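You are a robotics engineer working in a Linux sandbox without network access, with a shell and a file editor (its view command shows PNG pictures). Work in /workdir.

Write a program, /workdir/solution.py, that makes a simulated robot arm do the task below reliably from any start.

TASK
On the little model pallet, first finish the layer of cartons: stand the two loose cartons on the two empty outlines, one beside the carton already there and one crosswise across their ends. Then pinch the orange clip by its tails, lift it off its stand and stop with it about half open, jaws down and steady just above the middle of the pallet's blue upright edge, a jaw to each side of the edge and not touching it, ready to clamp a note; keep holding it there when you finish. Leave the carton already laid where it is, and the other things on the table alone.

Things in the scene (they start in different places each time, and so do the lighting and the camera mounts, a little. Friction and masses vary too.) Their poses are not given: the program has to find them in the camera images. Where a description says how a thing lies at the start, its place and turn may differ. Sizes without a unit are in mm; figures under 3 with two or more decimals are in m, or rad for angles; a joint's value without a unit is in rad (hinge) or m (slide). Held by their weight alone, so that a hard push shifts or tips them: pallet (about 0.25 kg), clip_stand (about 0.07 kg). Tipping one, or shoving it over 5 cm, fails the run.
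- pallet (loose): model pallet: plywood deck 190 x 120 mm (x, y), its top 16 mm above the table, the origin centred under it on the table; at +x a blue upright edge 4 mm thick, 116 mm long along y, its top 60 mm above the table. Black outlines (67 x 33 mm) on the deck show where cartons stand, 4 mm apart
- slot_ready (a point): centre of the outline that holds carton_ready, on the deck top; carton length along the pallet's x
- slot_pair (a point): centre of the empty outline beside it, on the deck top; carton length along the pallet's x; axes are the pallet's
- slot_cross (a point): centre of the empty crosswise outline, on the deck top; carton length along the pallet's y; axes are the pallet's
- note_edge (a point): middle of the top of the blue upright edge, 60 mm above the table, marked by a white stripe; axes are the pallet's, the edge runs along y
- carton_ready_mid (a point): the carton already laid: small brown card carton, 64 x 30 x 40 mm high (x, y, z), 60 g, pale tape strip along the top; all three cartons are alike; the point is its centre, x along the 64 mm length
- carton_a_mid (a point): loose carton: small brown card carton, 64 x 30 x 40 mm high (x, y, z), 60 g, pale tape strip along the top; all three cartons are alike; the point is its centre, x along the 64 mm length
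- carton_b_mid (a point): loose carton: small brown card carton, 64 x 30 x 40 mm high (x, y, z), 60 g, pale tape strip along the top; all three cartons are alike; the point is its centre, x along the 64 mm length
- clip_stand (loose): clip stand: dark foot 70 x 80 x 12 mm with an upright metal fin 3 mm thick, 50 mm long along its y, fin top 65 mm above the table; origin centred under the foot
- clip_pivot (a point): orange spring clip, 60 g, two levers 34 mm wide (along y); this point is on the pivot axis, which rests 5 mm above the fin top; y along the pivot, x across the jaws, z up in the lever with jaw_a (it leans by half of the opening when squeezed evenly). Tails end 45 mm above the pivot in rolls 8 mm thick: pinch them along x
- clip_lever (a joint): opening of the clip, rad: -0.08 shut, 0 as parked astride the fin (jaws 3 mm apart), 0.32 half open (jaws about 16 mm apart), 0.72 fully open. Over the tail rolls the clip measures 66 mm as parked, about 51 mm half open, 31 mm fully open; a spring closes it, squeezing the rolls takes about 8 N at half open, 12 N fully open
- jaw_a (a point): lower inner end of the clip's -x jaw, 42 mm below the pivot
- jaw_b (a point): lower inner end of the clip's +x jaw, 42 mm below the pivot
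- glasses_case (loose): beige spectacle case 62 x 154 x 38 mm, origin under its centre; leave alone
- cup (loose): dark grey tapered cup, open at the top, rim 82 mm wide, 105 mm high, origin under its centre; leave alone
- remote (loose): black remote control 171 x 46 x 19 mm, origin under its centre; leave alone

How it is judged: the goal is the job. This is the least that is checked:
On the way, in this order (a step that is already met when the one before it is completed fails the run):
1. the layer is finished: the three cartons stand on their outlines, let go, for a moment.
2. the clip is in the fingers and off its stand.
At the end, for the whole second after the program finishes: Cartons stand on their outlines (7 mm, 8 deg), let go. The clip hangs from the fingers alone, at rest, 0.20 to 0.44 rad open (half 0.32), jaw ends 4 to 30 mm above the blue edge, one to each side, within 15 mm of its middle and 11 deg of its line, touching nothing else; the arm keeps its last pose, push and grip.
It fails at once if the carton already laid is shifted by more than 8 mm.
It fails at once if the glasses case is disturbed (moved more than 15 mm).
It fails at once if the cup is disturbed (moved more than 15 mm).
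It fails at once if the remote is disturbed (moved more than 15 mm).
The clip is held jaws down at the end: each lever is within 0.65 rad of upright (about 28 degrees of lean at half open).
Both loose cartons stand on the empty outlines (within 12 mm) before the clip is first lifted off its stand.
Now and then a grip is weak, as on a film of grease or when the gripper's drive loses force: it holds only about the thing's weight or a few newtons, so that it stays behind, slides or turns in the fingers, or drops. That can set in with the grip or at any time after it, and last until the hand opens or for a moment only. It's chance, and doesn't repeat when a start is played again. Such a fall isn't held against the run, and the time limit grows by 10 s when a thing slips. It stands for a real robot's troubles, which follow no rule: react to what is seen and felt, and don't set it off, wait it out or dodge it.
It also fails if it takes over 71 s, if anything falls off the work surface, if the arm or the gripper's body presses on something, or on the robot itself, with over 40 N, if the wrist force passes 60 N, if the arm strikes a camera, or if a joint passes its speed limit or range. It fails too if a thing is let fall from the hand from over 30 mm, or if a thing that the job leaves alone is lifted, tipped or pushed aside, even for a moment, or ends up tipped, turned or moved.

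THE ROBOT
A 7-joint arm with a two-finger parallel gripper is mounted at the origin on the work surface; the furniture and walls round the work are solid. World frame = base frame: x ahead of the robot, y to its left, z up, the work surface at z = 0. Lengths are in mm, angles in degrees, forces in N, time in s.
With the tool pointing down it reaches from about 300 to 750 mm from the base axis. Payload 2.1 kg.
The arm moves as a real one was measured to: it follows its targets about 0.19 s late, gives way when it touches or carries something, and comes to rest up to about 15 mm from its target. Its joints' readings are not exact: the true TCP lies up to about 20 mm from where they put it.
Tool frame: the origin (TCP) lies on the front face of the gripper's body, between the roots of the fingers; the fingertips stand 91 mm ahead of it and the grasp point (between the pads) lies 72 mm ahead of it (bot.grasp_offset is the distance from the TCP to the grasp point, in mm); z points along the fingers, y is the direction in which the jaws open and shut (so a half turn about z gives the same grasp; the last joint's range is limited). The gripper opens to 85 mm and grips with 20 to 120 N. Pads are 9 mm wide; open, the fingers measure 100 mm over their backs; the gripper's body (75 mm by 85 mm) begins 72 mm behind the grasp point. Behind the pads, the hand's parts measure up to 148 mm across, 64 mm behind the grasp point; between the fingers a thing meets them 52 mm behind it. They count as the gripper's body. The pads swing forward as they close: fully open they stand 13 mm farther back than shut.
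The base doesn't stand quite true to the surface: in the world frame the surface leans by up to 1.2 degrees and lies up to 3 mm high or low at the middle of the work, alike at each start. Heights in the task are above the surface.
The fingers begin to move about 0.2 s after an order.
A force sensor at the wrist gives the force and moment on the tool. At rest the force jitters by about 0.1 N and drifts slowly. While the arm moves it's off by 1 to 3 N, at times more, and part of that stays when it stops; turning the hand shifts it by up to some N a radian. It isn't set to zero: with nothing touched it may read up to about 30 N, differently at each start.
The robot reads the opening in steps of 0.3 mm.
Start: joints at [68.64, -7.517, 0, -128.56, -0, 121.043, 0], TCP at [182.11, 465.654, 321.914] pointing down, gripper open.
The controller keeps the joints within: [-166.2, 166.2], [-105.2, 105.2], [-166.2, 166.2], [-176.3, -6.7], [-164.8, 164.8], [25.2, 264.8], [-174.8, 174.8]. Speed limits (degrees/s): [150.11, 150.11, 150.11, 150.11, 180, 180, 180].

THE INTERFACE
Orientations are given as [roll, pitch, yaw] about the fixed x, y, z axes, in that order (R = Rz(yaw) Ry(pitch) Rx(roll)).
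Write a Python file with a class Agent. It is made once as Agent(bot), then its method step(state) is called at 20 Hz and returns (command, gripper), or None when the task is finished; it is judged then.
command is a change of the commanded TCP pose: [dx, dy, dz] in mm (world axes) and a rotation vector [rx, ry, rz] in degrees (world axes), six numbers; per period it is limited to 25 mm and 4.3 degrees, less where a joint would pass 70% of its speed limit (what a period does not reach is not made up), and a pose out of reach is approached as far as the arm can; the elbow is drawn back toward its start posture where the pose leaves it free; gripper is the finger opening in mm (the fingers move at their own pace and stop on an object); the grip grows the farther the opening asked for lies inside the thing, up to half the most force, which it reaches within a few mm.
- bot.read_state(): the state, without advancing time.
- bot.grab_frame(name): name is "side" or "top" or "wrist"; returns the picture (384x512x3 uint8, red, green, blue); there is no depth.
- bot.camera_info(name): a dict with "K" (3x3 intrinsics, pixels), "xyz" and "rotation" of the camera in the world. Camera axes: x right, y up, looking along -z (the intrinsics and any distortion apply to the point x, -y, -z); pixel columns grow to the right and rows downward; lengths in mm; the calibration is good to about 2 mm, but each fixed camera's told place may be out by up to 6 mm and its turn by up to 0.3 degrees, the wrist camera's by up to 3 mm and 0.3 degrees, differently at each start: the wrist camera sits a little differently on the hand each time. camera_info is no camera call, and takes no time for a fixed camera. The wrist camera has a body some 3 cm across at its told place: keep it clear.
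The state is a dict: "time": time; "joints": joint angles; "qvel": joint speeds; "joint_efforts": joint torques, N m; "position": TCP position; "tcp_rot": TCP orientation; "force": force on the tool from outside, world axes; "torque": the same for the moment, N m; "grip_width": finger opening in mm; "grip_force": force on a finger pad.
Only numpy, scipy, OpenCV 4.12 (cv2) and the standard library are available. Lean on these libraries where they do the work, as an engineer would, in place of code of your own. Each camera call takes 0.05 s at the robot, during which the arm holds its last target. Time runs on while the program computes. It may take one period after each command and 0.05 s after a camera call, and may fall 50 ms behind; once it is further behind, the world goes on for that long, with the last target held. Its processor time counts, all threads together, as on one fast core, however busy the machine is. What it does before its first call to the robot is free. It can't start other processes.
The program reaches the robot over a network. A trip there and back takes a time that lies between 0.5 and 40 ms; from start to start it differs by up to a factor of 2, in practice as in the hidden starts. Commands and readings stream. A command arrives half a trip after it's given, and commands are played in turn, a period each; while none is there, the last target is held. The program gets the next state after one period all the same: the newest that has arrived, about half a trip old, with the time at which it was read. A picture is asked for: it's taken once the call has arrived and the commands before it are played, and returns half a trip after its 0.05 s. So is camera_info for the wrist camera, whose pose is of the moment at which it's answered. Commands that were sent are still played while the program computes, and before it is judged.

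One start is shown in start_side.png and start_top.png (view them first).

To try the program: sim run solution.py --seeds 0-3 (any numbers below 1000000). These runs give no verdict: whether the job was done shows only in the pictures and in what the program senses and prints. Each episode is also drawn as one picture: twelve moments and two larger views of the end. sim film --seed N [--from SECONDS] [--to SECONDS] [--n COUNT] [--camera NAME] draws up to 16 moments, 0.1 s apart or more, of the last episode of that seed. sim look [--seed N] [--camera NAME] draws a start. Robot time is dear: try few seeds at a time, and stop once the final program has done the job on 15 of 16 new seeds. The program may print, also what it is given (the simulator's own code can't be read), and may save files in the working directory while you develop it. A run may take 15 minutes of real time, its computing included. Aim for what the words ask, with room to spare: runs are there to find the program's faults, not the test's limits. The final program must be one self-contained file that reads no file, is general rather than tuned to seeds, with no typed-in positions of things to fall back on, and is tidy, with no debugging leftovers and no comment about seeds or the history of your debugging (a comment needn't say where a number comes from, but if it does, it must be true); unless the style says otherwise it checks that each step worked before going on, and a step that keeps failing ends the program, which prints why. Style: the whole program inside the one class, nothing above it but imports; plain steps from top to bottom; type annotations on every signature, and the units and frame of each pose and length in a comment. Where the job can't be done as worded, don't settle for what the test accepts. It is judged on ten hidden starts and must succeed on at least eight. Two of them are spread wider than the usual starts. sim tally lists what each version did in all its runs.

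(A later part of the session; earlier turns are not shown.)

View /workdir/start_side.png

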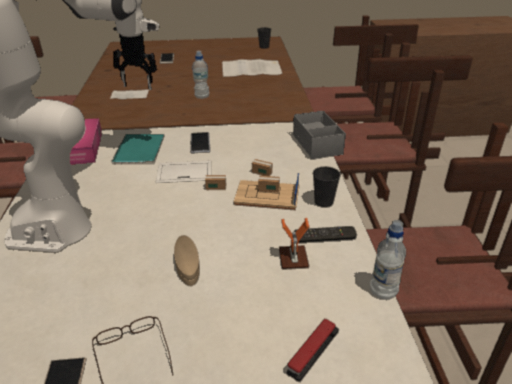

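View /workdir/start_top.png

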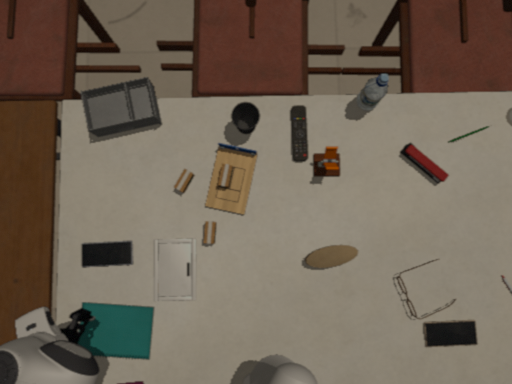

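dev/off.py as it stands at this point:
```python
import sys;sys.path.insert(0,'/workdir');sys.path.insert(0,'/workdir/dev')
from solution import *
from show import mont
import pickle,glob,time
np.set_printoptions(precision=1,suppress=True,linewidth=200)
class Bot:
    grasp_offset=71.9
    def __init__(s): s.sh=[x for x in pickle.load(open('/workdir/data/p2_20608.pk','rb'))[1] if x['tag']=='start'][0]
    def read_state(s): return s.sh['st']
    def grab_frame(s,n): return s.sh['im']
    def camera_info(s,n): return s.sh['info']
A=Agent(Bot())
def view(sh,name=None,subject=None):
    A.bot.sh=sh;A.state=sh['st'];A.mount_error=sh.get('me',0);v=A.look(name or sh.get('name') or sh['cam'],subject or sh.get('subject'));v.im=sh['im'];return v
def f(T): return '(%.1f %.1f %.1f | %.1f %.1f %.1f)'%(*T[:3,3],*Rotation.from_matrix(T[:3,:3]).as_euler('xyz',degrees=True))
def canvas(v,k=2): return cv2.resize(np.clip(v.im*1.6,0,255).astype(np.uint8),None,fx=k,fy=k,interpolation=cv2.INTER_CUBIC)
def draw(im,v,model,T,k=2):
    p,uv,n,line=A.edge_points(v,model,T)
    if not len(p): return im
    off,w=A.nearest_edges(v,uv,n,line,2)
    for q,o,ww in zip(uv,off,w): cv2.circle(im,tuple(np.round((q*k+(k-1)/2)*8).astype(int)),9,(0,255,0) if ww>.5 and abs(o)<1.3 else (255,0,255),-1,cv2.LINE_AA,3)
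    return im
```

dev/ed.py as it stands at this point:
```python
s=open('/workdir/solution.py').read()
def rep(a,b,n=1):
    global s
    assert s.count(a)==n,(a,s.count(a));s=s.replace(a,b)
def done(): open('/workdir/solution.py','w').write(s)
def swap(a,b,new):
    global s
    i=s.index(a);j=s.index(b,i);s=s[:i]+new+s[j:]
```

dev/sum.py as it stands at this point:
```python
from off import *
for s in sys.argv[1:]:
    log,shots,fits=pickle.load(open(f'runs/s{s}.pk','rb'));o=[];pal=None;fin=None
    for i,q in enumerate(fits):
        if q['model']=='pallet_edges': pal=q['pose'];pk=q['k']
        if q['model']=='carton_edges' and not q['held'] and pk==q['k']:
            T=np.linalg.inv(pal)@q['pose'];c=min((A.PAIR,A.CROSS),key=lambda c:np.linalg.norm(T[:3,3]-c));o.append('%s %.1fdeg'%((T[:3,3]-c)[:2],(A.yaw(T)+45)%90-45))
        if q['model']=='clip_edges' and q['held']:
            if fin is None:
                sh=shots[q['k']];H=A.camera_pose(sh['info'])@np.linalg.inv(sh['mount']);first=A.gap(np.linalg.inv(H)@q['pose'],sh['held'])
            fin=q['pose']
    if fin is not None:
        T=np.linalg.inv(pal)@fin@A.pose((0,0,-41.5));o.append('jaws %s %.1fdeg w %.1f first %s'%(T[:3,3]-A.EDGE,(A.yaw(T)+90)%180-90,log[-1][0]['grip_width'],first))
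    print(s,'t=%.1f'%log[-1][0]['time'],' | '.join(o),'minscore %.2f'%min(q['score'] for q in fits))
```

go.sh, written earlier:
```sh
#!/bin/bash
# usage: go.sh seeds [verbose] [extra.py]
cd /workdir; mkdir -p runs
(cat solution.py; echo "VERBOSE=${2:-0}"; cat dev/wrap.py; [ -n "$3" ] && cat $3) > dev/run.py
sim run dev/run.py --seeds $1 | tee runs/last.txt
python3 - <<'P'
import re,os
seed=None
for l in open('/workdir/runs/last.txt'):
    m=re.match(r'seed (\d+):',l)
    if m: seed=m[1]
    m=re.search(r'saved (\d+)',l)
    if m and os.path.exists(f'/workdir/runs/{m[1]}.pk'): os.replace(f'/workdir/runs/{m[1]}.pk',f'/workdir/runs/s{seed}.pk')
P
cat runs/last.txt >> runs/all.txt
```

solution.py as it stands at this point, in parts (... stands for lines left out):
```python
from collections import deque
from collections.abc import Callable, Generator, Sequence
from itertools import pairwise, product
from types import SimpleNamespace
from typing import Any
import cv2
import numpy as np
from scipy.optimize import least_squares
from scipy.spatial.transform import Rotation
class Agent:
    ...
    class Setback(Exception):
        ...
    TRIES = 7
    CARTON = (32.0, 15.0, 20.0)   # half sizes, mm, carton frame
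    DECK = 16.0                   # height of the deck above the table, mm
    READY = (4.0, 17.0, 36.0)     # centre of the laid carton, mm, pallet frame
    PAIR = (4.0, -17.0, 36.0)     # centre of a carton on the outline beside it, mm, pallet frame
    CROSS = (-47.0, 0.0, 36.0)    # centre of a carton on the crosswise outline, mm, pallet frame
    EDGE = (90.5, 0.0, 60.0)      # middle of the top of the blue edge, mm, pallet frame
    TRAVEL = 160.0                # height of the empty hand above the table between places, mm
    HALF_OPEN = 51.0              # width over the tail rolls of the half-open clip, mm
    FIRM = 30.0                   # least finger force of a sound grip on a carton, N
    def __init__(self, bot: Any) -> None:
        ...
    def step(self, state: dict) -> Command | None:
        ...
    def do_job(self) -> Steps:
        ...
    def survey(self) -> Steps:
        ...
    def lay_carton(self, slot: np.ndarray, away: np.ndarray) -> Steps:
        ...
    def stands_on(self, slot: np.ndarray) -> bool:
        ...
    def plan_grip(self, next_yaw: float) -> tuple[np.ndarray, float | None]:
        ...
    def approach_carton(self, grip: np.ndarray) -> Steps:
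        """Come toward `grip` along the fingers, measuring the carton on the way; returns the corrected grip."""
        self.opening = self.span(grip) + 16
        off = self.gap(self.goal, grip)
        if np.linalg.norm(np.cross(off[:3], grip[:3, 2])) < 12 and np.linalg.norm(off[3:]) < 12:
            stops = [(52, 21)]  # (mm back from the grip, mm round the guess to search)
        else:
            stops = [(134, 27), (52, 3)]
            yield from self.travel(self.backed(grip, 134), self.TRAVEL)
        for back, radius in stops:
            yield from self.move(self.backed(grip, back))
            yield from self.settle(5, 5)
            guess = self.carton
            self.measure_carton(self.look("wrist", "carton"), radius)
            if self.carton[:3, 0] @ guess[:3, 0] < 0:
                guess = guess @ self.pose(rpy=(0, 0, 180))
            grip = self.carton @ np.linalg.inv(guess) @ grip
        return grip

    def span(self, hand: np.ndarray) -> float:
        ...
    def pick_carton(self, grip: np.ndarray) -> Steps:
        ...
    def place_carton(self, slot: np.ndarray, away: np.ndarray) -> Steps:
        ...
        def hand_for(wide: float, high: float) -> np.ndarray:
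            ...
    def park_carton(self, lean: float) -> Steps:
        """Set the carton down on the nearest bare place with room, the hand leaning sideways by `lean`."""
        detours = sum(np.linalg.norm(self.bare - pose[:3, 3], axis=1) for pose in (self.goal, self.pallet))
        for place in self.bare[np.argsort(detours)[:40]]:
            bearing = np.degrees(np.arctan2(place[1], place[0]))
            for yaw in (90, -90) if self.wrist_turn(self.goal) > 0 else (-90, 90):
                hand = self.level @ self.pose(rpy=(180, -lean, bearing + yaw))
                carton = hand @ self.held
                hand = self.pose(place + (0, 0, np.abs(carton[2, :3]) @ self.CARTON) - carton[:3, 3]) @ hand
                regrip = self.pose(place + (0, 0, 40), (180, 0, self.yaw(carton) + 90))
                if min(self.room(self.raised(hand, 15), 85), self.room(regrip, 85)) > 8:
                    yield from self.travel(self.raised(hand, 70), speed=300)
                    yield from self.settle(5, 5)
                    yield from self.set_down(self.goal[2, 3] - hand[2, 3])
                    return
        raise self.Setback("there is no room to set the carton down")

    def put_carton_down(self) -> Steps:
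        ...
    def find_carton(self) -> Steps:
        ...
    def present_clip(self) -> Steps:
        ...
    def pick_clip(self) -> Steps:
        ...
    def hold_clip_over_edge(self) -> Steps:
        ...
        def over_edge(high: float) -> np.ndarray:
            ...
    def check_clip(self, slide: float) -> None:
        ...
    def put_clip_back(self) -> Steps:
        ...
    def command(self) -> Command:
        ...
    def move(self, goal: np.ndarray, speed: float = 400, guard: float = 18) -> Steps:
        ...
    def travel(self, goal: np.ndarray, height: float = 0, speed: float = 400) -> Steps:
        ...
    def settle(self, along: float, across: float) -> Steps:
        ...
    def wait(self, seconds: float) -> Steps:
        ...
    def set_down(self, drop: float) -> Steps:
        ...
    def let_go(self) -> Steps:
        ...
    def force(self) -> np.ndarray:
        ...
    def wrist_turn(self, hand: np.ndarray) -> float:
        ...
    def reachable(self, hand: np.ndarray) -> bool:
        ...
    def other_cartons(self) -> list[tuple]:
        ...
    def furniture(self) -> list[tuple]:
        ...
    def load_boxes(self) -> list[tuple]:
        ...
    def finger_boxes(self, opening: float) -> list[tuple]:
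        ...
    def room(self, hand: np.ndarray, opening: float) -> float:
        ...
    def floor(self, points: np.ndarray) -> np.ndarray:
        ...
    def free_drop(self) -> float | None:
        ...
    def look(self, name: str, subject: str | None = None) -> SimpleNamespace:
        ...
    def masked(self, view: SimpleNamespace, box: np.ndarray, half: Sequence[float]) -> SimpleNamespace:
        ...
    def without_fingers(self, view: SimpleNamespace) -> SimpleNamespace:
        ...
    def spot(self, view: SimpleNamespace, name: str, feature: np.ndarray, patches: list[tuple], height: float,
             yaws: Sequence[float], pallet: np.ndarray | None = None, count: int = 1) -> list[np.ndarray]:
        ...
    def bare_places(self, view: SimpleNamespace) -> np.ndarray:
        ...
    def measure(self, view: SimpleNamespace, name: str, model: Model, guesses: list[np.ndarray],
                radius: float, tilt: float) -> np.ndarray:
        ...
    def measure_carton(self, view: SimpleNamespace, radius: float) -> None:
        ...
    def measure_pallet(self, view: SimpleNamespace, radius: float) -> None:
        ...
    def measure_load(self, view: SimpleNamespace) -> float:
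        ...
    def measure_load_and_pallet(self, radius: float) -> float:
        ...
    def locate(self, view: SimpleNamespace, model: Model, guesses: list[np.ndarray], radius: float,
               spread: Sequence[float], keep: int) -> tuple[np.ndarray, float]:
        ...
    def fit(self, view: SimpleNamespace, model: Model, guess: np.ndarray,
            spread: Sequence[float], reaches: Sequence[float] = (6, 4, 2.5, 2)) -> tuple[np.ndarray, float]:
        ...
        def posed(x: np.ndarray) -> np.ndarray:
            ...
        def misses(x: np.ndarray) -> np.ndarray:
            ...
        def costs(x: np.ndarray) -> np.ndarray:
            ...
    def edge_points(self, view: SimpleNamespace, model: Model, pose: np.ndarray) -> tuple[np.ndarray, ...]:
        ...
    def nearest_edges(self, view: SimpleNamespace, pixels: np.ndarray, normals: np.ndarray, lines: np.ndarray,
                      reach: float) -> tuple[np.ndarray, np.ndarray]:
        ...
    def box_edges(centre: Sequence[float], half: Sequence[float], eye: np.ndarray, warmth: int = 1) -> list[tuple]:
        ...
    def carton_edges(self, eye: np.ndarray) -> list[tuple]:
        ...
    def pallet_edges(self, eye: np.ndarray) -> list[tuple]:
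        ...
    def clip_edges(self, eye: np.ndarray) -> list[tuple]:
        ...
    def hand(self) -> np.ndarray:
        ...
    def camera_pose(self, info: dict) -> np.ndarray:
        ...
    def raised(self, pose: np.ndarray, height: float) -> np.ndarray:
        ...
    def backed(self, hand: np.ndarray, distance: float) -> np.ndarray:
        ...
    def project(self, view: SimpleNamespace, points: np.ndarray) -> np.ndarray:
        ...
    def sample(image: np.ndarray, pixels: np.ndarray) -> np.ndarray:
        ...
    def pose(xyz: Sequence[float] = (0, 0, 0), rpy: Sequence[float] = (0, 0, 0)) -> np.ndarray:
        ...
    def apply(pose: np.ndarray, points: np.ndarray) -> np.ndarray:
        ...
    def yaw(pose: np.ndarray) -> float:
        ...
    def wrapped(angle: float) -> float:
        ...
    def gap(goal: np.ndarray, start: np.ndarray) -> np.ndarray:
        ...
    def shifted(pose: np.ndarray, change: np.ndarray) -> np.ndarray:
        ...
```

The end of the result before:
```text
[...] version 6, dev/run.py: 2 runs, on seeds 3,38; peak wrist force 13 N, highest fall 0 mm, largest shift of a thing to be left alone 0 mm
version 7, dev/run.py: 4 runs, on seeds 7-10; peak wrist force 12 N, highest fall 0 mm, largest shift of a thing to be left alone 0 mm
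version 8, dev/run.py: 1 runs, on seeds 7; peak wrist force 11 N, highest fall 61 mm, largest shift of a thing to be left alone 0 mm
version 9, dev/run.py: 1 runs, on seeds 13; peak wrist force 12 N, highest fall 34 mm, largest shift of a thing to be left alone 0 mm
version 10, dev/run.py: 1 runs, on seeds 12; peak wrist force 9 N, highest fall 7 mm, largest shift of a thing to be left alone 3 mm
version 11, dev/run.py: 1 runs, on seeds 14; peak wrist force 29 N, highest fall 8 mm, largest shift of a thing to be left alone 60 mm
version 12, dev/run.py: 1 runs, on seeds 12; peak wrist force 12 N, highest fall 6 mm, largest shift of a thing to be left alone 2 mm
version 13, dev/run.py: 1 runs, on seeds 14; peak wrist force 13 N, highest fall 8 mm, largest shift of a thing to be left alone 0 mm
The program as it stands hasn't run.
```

```bash
cd /workdir && cat -n solution.py | sed -n 790,900p; cat dev/t4.py dev/t5.py | head -80; sim --help | head -40
```

```text
   790	        return edges
   791	
   792	    def carton_edges(self, eye: np.ndarray) -> list[tuple]:
   793	        edges = []
   794	        for start, end, *rest in self.box_edges((0, 0, 0), (32, 14.5, 20), eye):
   795	            if start[1] != end[1] and start[2] > 0:  # the tape breaks the upper edges of the ends
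   796	                edges += [(corner, corner * (1, 0.35, 1), *rest) for corner in (start, end)]
   797	            else:
   798	                edges.append((start, end, *rest))
   799	        if eye[2] > 20:
   800	            edges += [((-32, 5.3 * side, 20), (32, 5.3 * side, 20), (0, side, 0), False) for side in (-1, 1)]
   801	        if abs(eye[1]) > 15 + 0.12 * np.linalg.norm(eye):  # the green label on a side that is well in view
   802	            y = 14.7 * np.sign(eye[1])
   803	            edges += [((-7, y, z), (23.5, y, z), (0, 0, np.sign(z)), False) for z in (-12, 4.3)]
   804	            edges += [((x, y, -12), (x, y, 4.3), (np.sign(x), 0, 0), False) for x in (-7, 23.5)]
   805	        return edges
   806	
   807	    def pallet_edges(self, eye: np.ndarray) -> list[tuple]:
   808	        deck = [edge for edge in self.box_edges((0, 0, 8), (95, 60, 8), eye)
   809	                if edge[0][2] == edge[1][2] and edge[0][0] < 0]
   810	        upright = self.box_edges((self.EDGE[0], 0, 38), (2, 58, 22), eye, -1)
   811	        outlines = [((x, -33.7), (x, 33.7)) for x in (38, -30, -63.7)]
   812	        outlines += [((38, y), (x, y)) for x, y in ((-63.7, -33.7), (-30, 0), (-63.7, 33.7))]
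   813	        return deck + upright + [((*a, self.DECK), (*b, self.DECK), (1, 1, 0), True) for a, b in outlines]
   814	
   815	    def clip_edges(self, eye: np.ndarray) -> list[tuple]:
   816	        width = self.state["grip_width"] if self.load == "clip" else 66
   817	        lean = np.interp(width, (31, 51, 66, 69.5), (20.6, 9.2, 0, -2.3))  # of each lever
   818	        edges = []
   819	        for side in (-1, 1):
   820	            lever = self.pose(rpy=(0, -side * lean, 0))
   821	            roll = self.apply(lever, np.array([side * 29, 0, 45]))
   822	            for axis, radius, half, warmth in ((roll, 4, 17, -1), (np.zeros(3), 4.7, 15, 1)):  # tail roll, hinge
   823	                out = side * np.cross((0, 1, 0), eye - axis)
   824	                out /= np.linalg.norm(out)
   825	                edges.append((axis + radius * out - (0, half, 0), axis + radius * out + (0, half, 0), warmth * out, False))
   826	            for y in (-17, 17):
   827	                tail = self.apply(lever, np.array([[side * 12, y, 13.7], [side * 26, y, 41]]))
   828	                edges.append((*tail, (0, -y / 17, 0), False))
   829	        return edges
   830	
   831	    # ------------------------------------------------------------------ geometry
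   832	
   833	    def hand(self) -> np.ndarray:
   834	        return self.pose(self.state["position"], self.state["tcp_rot"]) @ self.pose((0, 0, self.bot.grasp_offset))
   835	
   836	    def camera_pose(self, info: dict) -> np.ndarray:
   837	        return self.pose(info["xyz"], info["rotation"])
   838	
   839	    def raised(self, pose: np.ndarray, height: float) -> np.ndarray:
   840	        return self.pose((0, 0, height)) @ pose
   841	
   842	    def backed(self, hand: np.ndarray, distance: float) -> np.ndarray:
   843	        return hand @ self.pose((0, 0, -distance))
   844	
   845	    def project(self, view: SimpleNamespace, points: np.ndarray) -> np.ndarray:
   846	        rays = self.apply(view.projection, points)
   847	        return rays[..., :2] / rays[..., 2:]
   848	
   849	    @staticmethod
   850	    def sample(image: np.ndarray, pixels: np.ndarray) -> np.ndarray:
   851	        return cv2.remap(image, pixels.astype(np.float32), None, cv2.INTER_LINEAR, borderMode=cv2.BORDER_REPLICATE)
   852	
   853	    @staticmethod
   854	    def pose(xyz: Sequence[float] = (0, 0, 0), rpy: Sequence[float] = (0, 0, 0)) -> np.ndarray:
   855	        pose = np.eye(4)
   856	        pose[:3, :3], pose[:3, 3] = Rotation.from_euler("xyz", rpy, degrees=True).as_matrix(), xyz
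   857	        return pose
   858	
   859	    @staticmethod
   860	    def apply(pose: np.ndarray, points: np.ndarray) -> np.ndarray:
   861	        return points @ pose[:3, :3].T + pose[:3, 3]
   862	
   863	    @staticmethod
   864	    def yaw(pose: np.ndarray) -> float:
   865	        return float(np.degrees(np.arctan2(pose[1, 0], pose[0, 0])))
   866	
   867	    @staticmethod
   868	    def wrapped(angle: float) -> float:
   869	        return (angle + 180) % 360 - 180
   870	
   871	    @staticmethod
   872	    def gap(goal: np.ndarray, start: np.ndarray) -> np.ndarray:
   873	        """The shift (mm) and rotation vector (degrees) from `start` to `goal`, base axes."""
   874	        turn = Rotation.from_matrix(goal[:3, :3] @ start[:3, :3].T)
   875	        return np.r_[goal[:3, 3] - start[:3, 3], turn.as_rotvec(degrees=True)]
   876	
   877	    @staticmethod
   878	    def shifted(pose: np.ndarray, change: np.ndarray) -> np.ndarray:
   879	        """The pose after a shift and a turn about its own origin, given as by `gap`."""
   880	        moved = pose.copy()
   881	        moved[:3, :3] = Rotation.from_rotvec(change[3:], degrees=True).as_matrix() @ pose[:3, :3]
   882	        moved[:3, 3] += change[:3]
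   883	        return moved
from off import *
for s in sys.argv[1:]:
    log,shots,fits=pickle.load(open(f'runs/s{s}.pk','rb'));print('seed',s);prev=None;pk=-5
    for q in fits:
        m=q['model'][:-6]
        if not q['held'] or m=='pallet': continue
        v=view(shots[q['k']],subject=m);t=time.time();A.load=m
        if q['k']!=pk+1:
            A.held=np.linalg.inv(v.hand)@q['guess']
            if m=='carton': A.held=np.linalg.inv(v.hand)@max((A.fit(v,A.carton_edges,q['guess']@A.pose(rpy=(0,0,a)),(4,4,4,4,2,2)) for a in (0,180)),key=lambda r:r[1])[0]@A.pose((2,1,-1))
        pk=q['k'];d=A.measure_load(v);print('  ',m,q['k'],'slide %.1f'%d,f(A.held),'%.2f'%A.fit(v,getattr(A,q['model']),v.hand@A.held,(4,4,4,4,2,2),(2,))[1],'%.2fs'%(time.time()-t))
from off import *
info=dict(K=np.array([[463.484,0,257.113],[0,463.484,190.564],[0,0,1]]),xyz=np.array([414.4,31,1380]),rotation=[4.4,0.2,-90.4])
ims=[];N=[]
for s in range(60):
    im=cv2.imread(f'data/top/{s}.png')[...,::-1].copy();v=view(dict(im=im,info=info,st=A.state),'top');b=A.bare_places(v);N.append(len(b))
    for q in A.project(v,b): cv2.circle(im,q.round().astype(int),1,(255,0,0),-1)
    if s in (0,4,6,11,17,20,23,25,28,38,44,52): ims.append(im[70:300,80:440])
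print(N);mont(ims,4)
usage: sim [-h] {run,look,film,tally} ...

positional arguments:
  {run,look,film,tally}

options:
  -h, --help            show this help message and exit
```

```bash
cd /workdir && cat > dev/dims.py <<'E'
from off import *
import itertools
P=dict(hx=32,hy=14.5,hz=20,x0=-7,x1=23.5,z0=-12,z1=4.3,ly=14.7,t=5.3)
def model(P):
    def f(eye):
        edges=[]
        for start,end,*rest in A.box_edges((0,0,0),(P['hx'],P['hy'],P['hz']),eye):
            if start[1]!=end[1] and start[2]>0: edges+=[(c,c*(1,.35,1),*rest) for c in (start,end)]
            else: edges.append((start,end,*rest))
        if eye[2]>20: edges+=[((-32,P['t']*s,20),(32,P['t']*s,20),(0,s,0),False) for s in (-1,1)]
        if abs(eye[1])>15+.12*np.linalg.norm(eye):
            y=P['ly']*np.sign(eye[1])
            edges+=[((P['x0'],y,z),(P['x1'],y,z),(0,0,s),False) for z,s in ((P['z0'],-1),(P['z1'],1))]
            edges+=[((x,y,P['z0']),(x,y,P['z1']),(s,0,0),False) for x,s in ((P['x0'],-1),(P['x1'],1))]
        return edges
    return f
items=[]
for s in (12,14,13,7,8,9):
    log,shots,fits=pickle.load(open(f'runs/s{s}.pk','rb'))
    for q in fits:
        if q['model']=='carton_edges':
            sh=shots[q['k']];v=view(sh,subject='carton');v.free=np.unpackbits(q['free']).reshape(384,512)
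            eye=A.apply(np.linalg.inv(q['pose']),v.eye)
            items.append((s,q['k'],v,q['pose'],q['score'],q['held']))
            if __name__=='__main__': print(s,q['k'],'%.2f'%q['score'],f(q['pose']),eye,q['held'])
E
python3 dev/dims.py
```

```text
12 2 1.00 (602.2 240.7 31.7 | -0.7 0.7 143.8) [  3.1  77.  288.7] False
12 3 1.00 (599.2 242.3 31.0 | -0.4 0.1 144.2) [ -3.9  70.3 212.1] False
12 4 1.00 (604.2 245.1 49.4 | -1.2 0.2 144.2) [ -2.   72.6 159.3] True
12 5 1.00 (600.1 242.6 31.4 | -0.5 0.4 144.4) [ -0.7  73.9 207.1] False
12 6 1.00 (605.9 245.2 48.3 | -0.9 0.9 144.3) [ -3.1  72.8 159.4] True
12 7 1.00 (542.1 58.8 29.4 | 178.2 0.8 159.2) [   7.9 -116.  -294.3] False
12 8 0.83 (543.0 61.9 28.4 | -178.0 1.4 159.3) [  -8.2  121.1 -275.8] False
12 9 0.75 (542.2 61.9 29.0 | -178.2 1.4 159.4) [  -4.3   90.9 -206.2] False
12 10 0.81 (546.6 63.0 49.1 | 179.3 4.4 159.0) [  -9.    57.1 -164.2] True
12 11 0.98 (534.9 77.7 18.7 | 92.2 1.0 9.2) [-16.  281.1 111.5] False
12 12 0.86 (534.8 79.7 19.4 | 89.8 0.7 9.1) [ -3.2 205.5  95.3] False
12 13 1.00 (538.5 78.7 21.4 | 96.1 2.3 8.7) [-16.  293.7  36.4] False
12 14 0.85 (537.1 79.8 20.4 | 88.7 0.7 8.6) [  5.7 216.8  61.5] False
12 15 0.80 (542.8 80.3 37.4 | 88.5 -0.4 8.3) [ -2.7 173.8   9.5] True
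12 16 1.00 (513.5 87.6 28.4 | 0.8 -1.4 9.9) [ -3.6  78.2 291.7] False
12 17 1.00 (512.4 89.2 29.0 | 0.8 -0.9 9.9) [ -3.7  71.4 210.6] False
12 18 0.99 (517.8 90.9 43.9 | 0.9 -1.3 9.7) [ -3.2  72.8 160.2] True
12 19 0.86 (478.5 -48.8 102.1 | 1.5 0.2 168.3) [ -2.8  73.1 159.8] True
12 20 0.82 (477.8 -47.7 53.5 | 1.5 1.4 168.7) [ -3.2  72.3 159.7] True
12 21 0.81 (478.2 -45.1 42.4 | 0.3 0.8 169.0) [ -4.9  68.  228.3] False
14 2 0.97 (560.1 212.7 28.5 | 0.4 -1.3 -20.1) [  3.2 -74.8 290.6] False
14 3 1.00 (558.5 213.2 29.3 | 0.0 -0.8 -19.8) [  3.3 -71.8 211.7] False
14 4 1.00 (562.7 216.3 43.9 | 0.3 -1.4 -19.4) [  3.9 -73.4 160.8] True
14 5 0.57 (556.1 12.1 30.5 | -99.0 5.0 -158.3) [  13.6 -288.3  -44. ] False
14 5 0.35 (576.5 14.7 57.4 | 69.8 88.5 147.8) [-261.5   57.1  -27.4] False
14 5 0.51 (537.3 10.0 38.8 | -90.4 -1.4 22.0) [ -13.8 -281.5   -8.3] False
14 5 0.72 (538.1 7.6 39.8 | 109.4 -1.3 22.1) [-14.2 265.8 -89.5] False
14 5 0.41 (455.6 37.1 28.8 | -98.9 0.7 78.1) [ -30.2 -276.1 -115.8] False
14 5 0.42 (461.4 36.1 45.2 | 147.0 1.1 78.3) [ -32.1  204.6 -193.9] False
14 6 0.80 (534.3 0.2 34.4 | 89.7 0.6 21.9) [  2.9 233.3 192.7] False
14 7 0.58 (530.2 3.6 35.0 | 90.3 6.5 24.6) [-19.5 197.7 107.2] False
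14 8 0.69 (538.6 4.4 38.1 | 88.5 -0.6 21.8) [ 21.8 204.4  74.2] False
14 9 0.68 (539.8 10.4 52.2 | 116.3 -3.3 21.1) [ 10.9 180.   -7.5] True
13 2 1.00 (502.0 308.6 31.4 | 0.1 0.2 -66.8) [  1.7 -81.5 285.2] False
13 3 1.00 (500.9 308.6 32.0 | 0.1 0.6 -66.6) [ -0.8 -68.3 210.2] False
13 4 1.00 (504.0 313.3 48.4 | 1.1 0.9 -66.5) [  2.3 -71.3 161.1] True
13 5 1.00 (491.0 73.9 28.1 | -0.7 -0.8 -1.5) [ -6.2 -73.4 291.7] False
13 6 0.99 (490.9 73.6 28.1 | -0.6 -0.7 -1.5) [  3.7 -71.1 292.2] False
13 7 1.00 (490.1 75.4 28.5 | -0.7 -0.6 -1.3) [  3.2 -75.2 210.9] False
13 8 1.00 (495.1 77.8 43.7 | -0.4 -1.2 -1.3) [  4.  -73.4 161.1] True
13 9 0.76 (487.2 -45.7 100.9 | -0.6 -0.7 -8.9) [  3.3 -73.4 160.8] True
13 10 0.78 (486.6 -42.8 52.0 | -1.1 -1.6 -8.7) [  3.1 -74.9 160.1] True
13 11 0.73 (486.5 -40.8 41.9 | -1.4 -0.4 -9.7) [ -0.3 -78.6 226. ] False
7 2 1.00 (515.6 229.0 27.9 | 0.6 -0.0 -89.8) [ -0.4 -79.9 288.2] False
7 3 1.00 (514.1 229.8 29.6 | 0.4 0.3 -89.6) [  0.1 -71.  209.2] False
7 4 1.00 (518.4 232.4 46.0 | 1.2 1.1 -89.6) [ -0.3 -72.1 160.8] True
7 5 0.96 (524.0 239.9 30.0 | -2.9 0.6 91.1) [-18.5  30.8 293.5] False
7 6 0.99 (523.5 240.6 28.8 | 0.6 -0.4 -89.2) [  3.7 -82.6 292.2] False
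7 7 1.00 (521.7 241.8 29.8 | 0.5 0.2 -88.8) [  1.3 -70.4 210.3] False
7 8 1.00 (525.8 243.4 45.6 | 1.2 0.9 -88.8) [ -0.6 -72.3 160.8] True
7 9 0.92 (575.6 52.5 103.8 | 0.1 -1.5 -10.3) [ -0.9 -72.3 160.7] True
7 10 0.80 (578.4 53.1 52.9 | 0.3 -2.3 -10.3) [  0.9 -71.7 160.7] True
7 11 0.79 (577.5 52.8 42.5 | -0.8 -0.4 -10.1) [ -1.1 -72.3 226. ] False
7 12 1.00 (468.7 339.9 30.0 | 0.3 -1.3 45.6) [-12.5  82.6 281.5] False
7 13 1.00 (466.9 340.2 31.3 | 0.3 -1.3 45.7) [  0.4  68.5 209. ] False
7 14 1.00 (469.8 343.6 47.4 | 0.4 -2.1 45.6) [ -1.7  72.  160. ] True
7 15 0.93 (525.1 84.0 98.4 | -0.9 0.4 79.2) [ -2.1  72.2 159.6] True
7 16 0.89 (531.0 79.3 52.6 | -2.2 0.2 79.4) [ -2.4  73.  158.9] True
7 17 0.87 (534.3 77.7 42.5 | -0.1 -0.2 79.6) [  2.3  76.2 223.9] False
8 2 1.00 (650.1 220.8 29.5 | -0.1 -1.8 -3.5) [  1.7 -79.  291.5] False
8 3 1.00 (648.5 220.9 29.5 | -0.2 -1.1 -3.2) [  4.1 -72.1 211.7] False
8 4 0.99 (654.8 223.4 44.5 | -0.0 -1.4 -2.9) [  1.2 -73.3 160.4] True
8 5 0.87 (641.9 42.0 102.0 | -0.7 -1.7 6.8) [  0.8 -73.2 160.1] True
8 6 0.83 (636.6 45.4 53.9 | -0.6 -2.4 7.0) [  1.8 -72.9 160. ] True
8 7 0.83 (635.5 44.6 41.3 | -0.9 -0.8 6.6) [  3.4 -74.  228.8] False
8 8 1.00 (456.9 242.0 28.3 | -0.1 -1.6 -4.2) [  4.7 -78.7 286.6] False
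8 9 1.00 (456.0 242.4 29.2 | 0.0 -0.5 -3.7) [  0.4 -71.4 209.7] False
8 10 1.00 (461.7 245.4 44.5 | 0.4 -1.2 -3.6) [  1.  -72.6 161. ] True
8 11 0.94 (575.5 53.7 98.6 | 3.2 -0.7 -82.1) [  0.4 -72.7 160.9] True
8 12 0.90 (586.6 57.0 52.3 | 2.5 -0.9 -82.6) [  2.1 -72.7 160.5] True
8 13 0.93 (589.0 55.5 41.9 | 0.1 -0.6 -83.0) [  3.8 -75.2 226.2] False
9 2 0.99 (560.9 211.1 28.5 | 0.7 0.9 -155.6) [ -3.8  75.5 289.6] False
9 3 1.00 (559.6 212.8 29.2 | 0.8 0.9 -155.5) [ -4.2  75.6 211.7] False
9 4 1.00 (562.4 214.0 46.4 | 1.0 1.5 -155.2) [ -3.5  73.1 159.4] True
9 5 0.76 (644.2 -32.2 103.8 | 0.9 1.9 -165.5) [ -3.6  72.5 159.4] True
9 6 0.69 (646.6 -25.0 51.9 | 0.5 1.4 -164.9) [ -3.7  72.6 159.3] True
9 7 0.84 (643.9 -26.9 40.5 | 1.7 0.3 -165.5) [ -0.6  77.  228.2] False
9 8 0.95 (647.4 277.2 30.2 | 0.1 0.6 161.4) [  9.9  83.6 289.6] False
9 9 1.00 (645.7 277.8 30.5 | 0.5 0.5 161.4) [ -5.2  72.4 210.8] False
9 10 1.00 (651.2 281.2 48.7 | -0.3 1.5 161.5) [ -4.4  73.5 160. ] True
9 11 0.88 (585.7 -22.9 97.4 | -1.1 1.1 105.4) [ -3.9  73.2 159.9] True
9 12 0.91 (589.2 -21.1 52.2 | -1.8 0.6 105.0) [ -4.4  73.7 159.3] True
9 13 0.87 (592.2 -22.0 42.0 | 0.6 0.1 105.2) [ -5.2  75.5 223.9] False
```

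```bash
cd /workdir && cat > dev/dims2.py <<'E'
import io,contextlib
from dims import *
ims=[]
for s,k,v,T,sc,h in items:
    if (s,k) in [(12,9),(12,10),(12,12),(12,13),(12,14),(12,15),(14,6),(14,8),(12,4)]:
        c=A.project(v,T[:3,3]).round().astype(int)
        im=np.clip(v.im*1.5,0,255).astype(np.uint8)
        im=cv2.getRectSubPix(im,(220,160),tuple(map(float,c)));ims.append(cv2.resize(im,None,fx=3,fy=3,interpolation=cv2.INTER_CUBIC))
mont(ims,3,'m2.png')
E
python3 dev/dims2.py
```

View /workdir/m2.png

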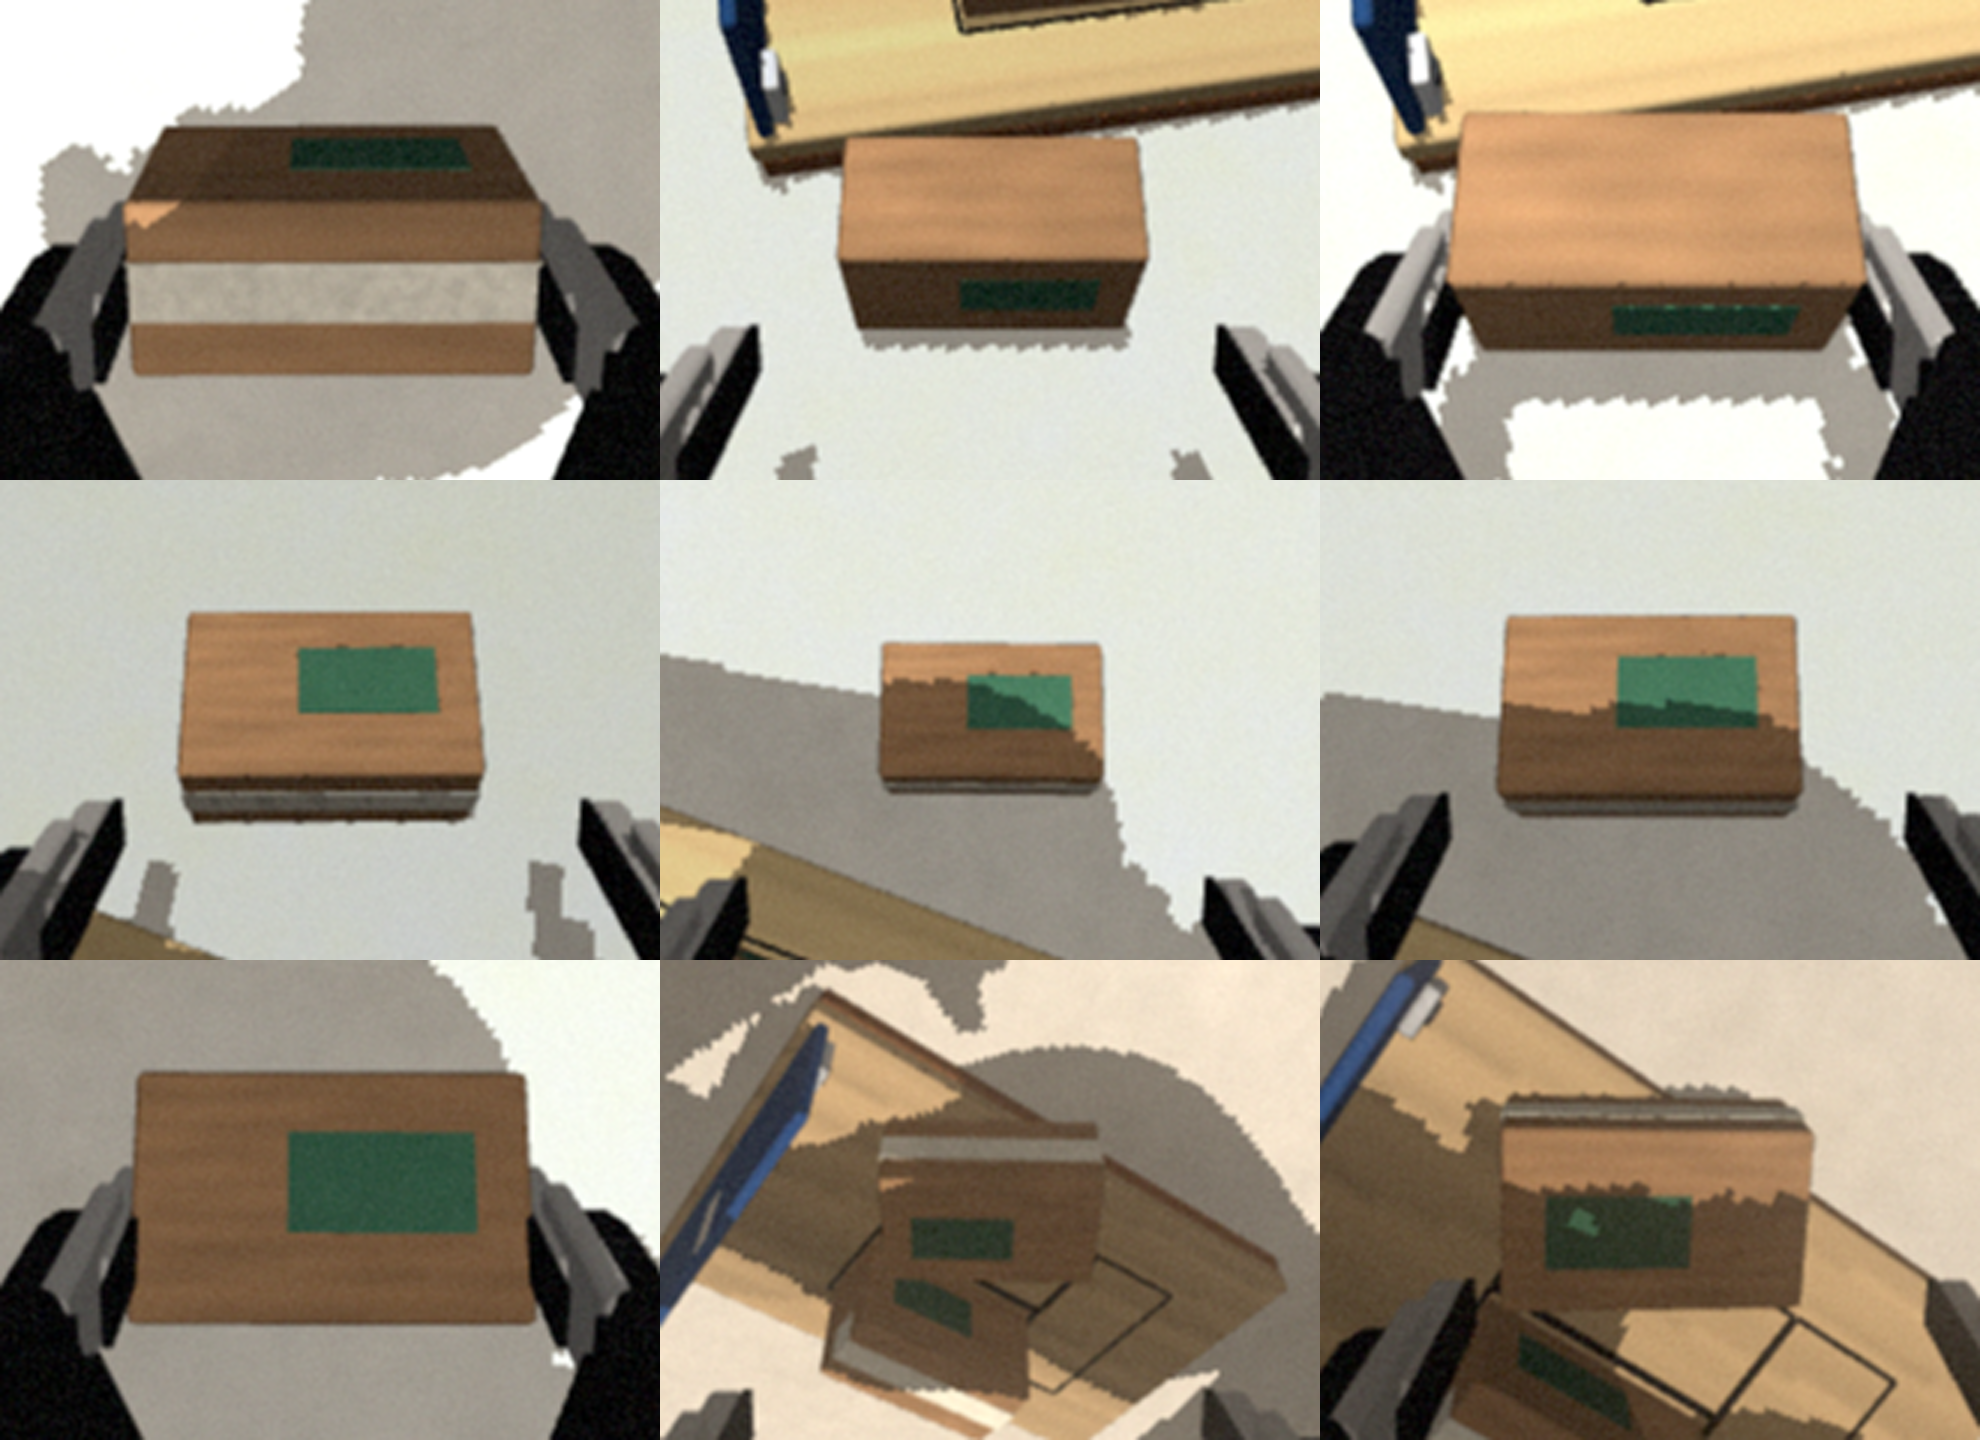

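```bash
cd /workdir && cat > dev/dims3.py <<'E'
from dims import *
sel=[it for it in items if (it[0],it[1]) in [(12,k) for k in (2,3,4,8,9,10,11,12,13,14,15,16,17,18)]+[(14,6),(14,8),(13,3),(13,4),(7,3),(7,4),(8,4),(9,4),(9,10)]]
def cost(P):
    m=model(P);c=[];sc=[]
    for s,k,v,T,_,h in sel:
        T,score=A.fit(v,m,T,(8,8,8,8,8,5),(4,3,2,2));p,uv,n,l=A.edge_points(v,m,T);o,w=A.nearest_edges(v,uv,n,l,3)
        c.append(np.sum(w*np.minimum(o*o,2))/w.sum());sc.append(score)
    return np.mean(c),np.array(sc)
print(cost(P))
P.update(z0=-10.4,z1=5.6,ly=15.2);best=cost(P);print(best)
for it in range(2):
    for k in P:
        for d in (.25,-.25):
            while True:
                Q={**P,k:P[k]+d};c=cost(Q)
                if c[0]<best[0]-1e-3: P,best=Q,c
                else: break
    print(P,best[0],best[1].round(2).tolist())
E
python3 dev/dims3.py
```

```text
(np.float64(0.18586340973978324), array([1. , 1. , 1. , 0.8, 0.8, 0.8, 1. , 0.9, 1. , 0.9, 0.8, 1. , 1. , 1. , 0.8, 0.7, 1. , 1. , 1. , 1. , 1. , 1. , 1. ]))
(np.float64(0.09309419085150308), array([1. , 1. , 1. , 0.9, 0.9, 0.9, 1. , 1. , 0.9, 1. , 1. , 1. , 1. , 1. , 0.8, 0.8, 1. , 1. , 1. , 1. , 1. , 1. , 1. ]))
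{'hx': 32, 'hy': 14.5, 'hz': 20, 'x0': -7, 'x1': 23.25, 'z0': -10.4, 'z1': 5.6, 'ly': 15.2, 't': 5.3} 0.09039464966235458 [1.0, 1.0, 1.0, 0.88, 0.87, 0.92, 1.0, 1.0, 0.85, 1.0, 0.99, 1.0, 1.0, 0.99, 0.8, 0.83, 1.0, 1.0, 1.0, 1.0, 0.99, 1.0, 1.0]
{'hx': 32, 'hy': 14.5, 'hz': 20, 'x0': -7, 'x1': 23.25, 'z0': -10.4, 'z1': 5.6, 'ly': 15.2, 't': 5.3} 0.09039464966235458 [1.0, 1.0, 1.0, 0.88, 0.87, 0.92, 1.0, 1.0, 0.85, 1.0, 0.99, 1.0, 1.0, 0.99, 0.8, 0.83, 1.0, 1.0, 1.0, 1.0, 0.99, 1.0, 1.0]
```

```bash
cd /workdir && python3 - <<'E'
import sys;sys.path.insert(0,'dev');from ed import *
rep("""            y = 14.7 * np.sign(eye[1])
            edges += [((-7, y, z), (23.5, y, z), (0, 0, np.sign(z)), False) for z in (-12, 4.3)]
            edges += [((x, y, -12), (x, y, 4.3), (np.sign(x), 0, 0), False) for x in (-7, 23.5)]""",
"""            y = 15.2 * np.sign(eye[1])
            edges += [((-7, y, z), (23.3, y, z), (0, 0, np.sign(z)), False) for z in (-10.4, 5.6)]
            edges += [((x, y, -10.4), (x, y, 5.6), (np.sign(x), 0, 0), False) for x in (-7, 23.3)]""")
rep("regrip = self.pose(place + (0, 0, 40), (180, 0, self.yaw(carton) + 90))","regrip = self.pose(place + (0, 0, 55), (180, 0, self.yaw(carton) + 90))")
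rep("stops = [(134, 27), (52, 3)]","stops = [(134, 27), (52, 3 if grip[2, 2] < -0.99 else 9)]")
done()
E
cat > dev/t6.py <<'E'
from off import *
# replay find_carton and later carton fits offline
for s,ks in ((14,(5,)),(12,(7,)),(13,(5,)),(7,(5,))):
    log,shots,fits=pickle.load(open(f'runs/s{s}.pk','rb'))
    for k in ks:
        sh=shots[k];A.bot.sh=sh;A.state=sh['st'];A.mount_error=sh['me']
        for n in ('pallet','laid','loose','clip','cup','bare','mount'): setattr(A,n,sh[n])
        A.load=None;A.goal=sh['goal']@A.pose((-35,0,0));A.goal=A.raised(A.goal,-70)
        def nop(*a,**k):
            return
            yield
        A.travel=nop;A.wait=nop;t=time.time()
        loc=Agent.locate
        def L(v,m,*a):
            r=loc(A,v,m,*a);print('   ',f(r[0]),'%.2f'%r[1]);return r
        A.locate=L
        list(A.find_carton());print(s,f(A.carton),time.time()-t)
del A.locate
log,shots,fits=pickle.load(open('runs/s14.pk','rb'))
A.carton=[q for q in fits if q['k']==6][0]['pose']
for k in (6,7,8):
    v=view(shots[k]);A.measure_carton(v,9);print(k,f(A.carton))
v=view(shots[9]);A.load='carton';A.held=shots[9]['held'];print(A.measure_load(v),f(v.hand@A.held))
E
python3 dev/t6.py
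```

```text
    (554.0 11.6 37.2 | -95.2 -0.3 -157.9) 0.59
    (576.9 13.5 53.6 | 136.5 86.9 -146.1) 0.33
    (538.6 5.5 40.3 | -102.4 0.4 22.0) 0.70
    (539.3 5.6 38.7 | 95.0 -2.1 22.0) 0.91
14 (539.3 5.6 38.7 | 95.0 -2.1 22.0) 1.2780647277832031
    (542.4 59.3 28.4 | 178.9 0.9 158.8) 1.00
12 (542.4 59.3 28.4 | 178.9 0.9 158.8) 0.21128320693969727
Traceback (most recent call last):
  File "/workdir/dev/t6.py", line 7, in <module>
    for n in ('pallet','laid','loose','clip','cup','bare','mount'): setattr(A,n,sh[n])
                                                                                ~~^^^
KeyError: 'bare'
```

```bash
cd /workdir && sed -i "s/((14,(5,)),(12,(7,)),(13,(5,)),(7,(5,)))/((12,(7,)),)/" dev/t6.py && python3 dev/t6.py; dev/go.sh 38 1; python3 dev/sum.py 38
```

```text
    (542.4 59.3 28.4 | 178.9 0.9 158.8) 1.00
12 (542.4 59.3 28.4 | 178.9 0.9 158.8) 0.23245787620544434
6 (535.0 -0.7 36.0 | 89.2 -0.3 21.7)
7 (536.7 4.6 38.3 | 89.4 -0.4 22.2)
8 (538.8 4.4 38.4 | 89.0 -1.1 21.6)
1.3429874040049135 (541.6 4.8 54.8 | 89.2 -1.8 21.5)
seed 38: ran (62.22 s, 2.59 s of it while the program computed)
  peaks (forces smoothed over 0.04 s; joint_speed as a share of its limit): {'wrist_N': 10.04, 'joint_speed': 0.49}
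  printed:
      2.7 #1 pallet 0.94 (510.7 119.7 9.6 | 0.5 -1.4 -0.9)
      2.7 #1 pallet 0.97 (510.7 119.7 9.8 | 0.5 -1.8 -0.9)
      2.7 plan (517.4 311.9 37.6 | 178.4 -0.8 80.0) None room 18.0
      4.1 #2 carton 0.91 (517.6 316.2 30.3 | 0.7 -1.4 -11.2)
      5.3 #3 carton 1.00 (515.1 316.4 30.7 | 0.1 -0.5 -10.9)
      7.9 #4 carton 1.00 inhand (0.4 -0.9 7.9 | -180.0 0.4 89.7)
    Carton: the grip has gone weak; trying again.
      9.8 plan (515.0 317.0 37.6 | 178.4 -0.8 79.5) None room 18.0
     10.8 #5 carton 1.00 (515.7 317.6 30.7 | 0.0 -0.8 -11.0)
    Carton: the fingers did not close firmly on the carton; trying again.
     13.3 plan (515.6 317.6 36.7 | 179.2 -0.0 79.0) None room 16.4
     14.3 #6 carton 1.00 (516.4 318.2 31.2 | -0.1 -0.8 -11.2)
     16.8 #7 carton 1.00 inhand (1.6 -0.1 6.4 | -179.8 0.0 90.0)
     19.0 #8 carton 0.85 inhand (1.6 0.0 6.1 | -179.4 0.1 90.0) onpal (6.2 -22.7 93.1 | -0.3 0.2 -0.3)
     19.0 #8 pallet 0.95 (510.8 121.0 9.5 | -0.1 -1.8 -0.6)
     21.1 #9 carton 0.80 inhand (1.5 -0.1 6.1 | -179.6 -0.1 89.9) onpal (2.5 -18.4 42.9 | -0.1 0.5 0.2)
     21.1 #9 pallet 0.98 (510.2 120.6 10.0 | 0.1 -2.4 -0.8)
     23.7 #10 pallet 0.91 (508.8 119.5 7.9 | 0.1 -1.7 -0.7)
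     23.7 #10 carton 0.96 (511.0 101.9 42.4 | -0.6 -0.5 -1.1) onpal (3.4 -17.4 34.5 | -0.8 1.3 -0.4)
     23.7 plan (712.4 144.4 42.2 | 178.3 0.0 130.0) 0 room 17.2
     25.4 #11 carton 1.00 (712.6 141.9 33.1 | -1.2 -1.4 127.2)
     26.6 #12 carton 1.00 (710.7 142.8 31.6 | -0.8 -3.6 127.2)
    Carton: the fingers did not close firmly on the carton; trying again.
     29.1 plan (710.7 142.8 37.6 | 179.2 0.0 127.2) 0 room 14.9
     30.1 #13 carton 1.00 (710.8 142.3 32.6 | -0.9 -3.6 126.8)
     32.6 #14 carton 0.98 inhand (0.4 0.1 6.1 | 179.9 -0.1 0.2)
     37.4 plan (605.8 -5.8 36.6 | -179.5 -1.8 -0.5) None room 5.5
     40.0 #15 carton 0.97 (610.2 -9.7 26.8 | 0.1 -0.2 -90.6)
     41.1 #16 carton 1.00 (609.0 -8.6 26.8 | -0.2 -0.4 -90.5)
     43.6 #17 carton 1.00 inhand (1.4 0.0 7.8 | -179.7 -0.0 89.7)
     45.7 #18 carton 0.82 inhand (1.2 0.0 7.4 | -179.7 0.0 89.7) onpal (-52.1 0.6 94.4 | -0.4 0.1 -90.2)
     45.7 #18 pallet 1.00 (515.0 117.5 11.8 | 0.5 -2.3 -0.7)
     47.8 #19 carton 0.89 inhand (1.1 -0.1 7.2 | -179.7 -0.4 89.5) onpal (-51.6 -0.4 43.1 | -0.2 0.6 -90.6)
     47.8 #19 pallet 1.00 (514.6 118.6 11.3 | 0.6 -1.5 -0.5)
     50.4 #20 pallet 0.99 (511.6 117.2 8.0 | 0.3 -1.3 -0.6)
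     50.4 #20 carton 0.91 (464.8 117.1 41.8 | -0.4 0.5 -91.2) onpal (-46.0 -0.4 34.8 | -1.7 0.2 -90.7)
     52.6 #21 clip_e 1.00 (442.7 -232.7 77.0 | -0.9 0.8 174.0)
     53.7 #22 clip_e 1.00 (441.7 -233.6 77.4 | -1.0 0.4 173.8)
     56.2 #23 clip_e 0.92 inhand (0.2 0.4 46.8 | 178.0 -0.5 -90.5)
     58.8 #24 clip_e 0.95 inhand (0.0 0.4 46.9 | 178.7 -0.5 -90.6) onpal (90.2 -0.9 125.7 | 0.0 0.4 180.0)
     58.8 #24 pallet 0.94 (512.7 117.0 8.9 | 0.3 -1.2 -0.8)
     60.7 #25 clip_e 0.95 inhand (0.2 0.4 46.9 | 178.4 -0.5 -90.6) onpal (89.9 -0.9 117.7 | 0.2 -0.0 179.6)
     60.7 #25 pallet 0.94 (512.1 118.5 8.8 | 0.3 -1.2 -0.7)
    Done: the layer is finished and the clip is held over the blue edge.
    saved 39764
seed 38 drawn, picture: /workdir/pics/film_26_38.png
1 run
38 t=60.7 [-0.6 -0.4] -0.4deg | [ 1.  -0.4] -0.7deg | jaws [ 0.  -2.6 16.5] -0.5deg w 50.7 first [-0.  -0.3 -0.6  0.1  1.7 -0.2] minscore 0.80
```

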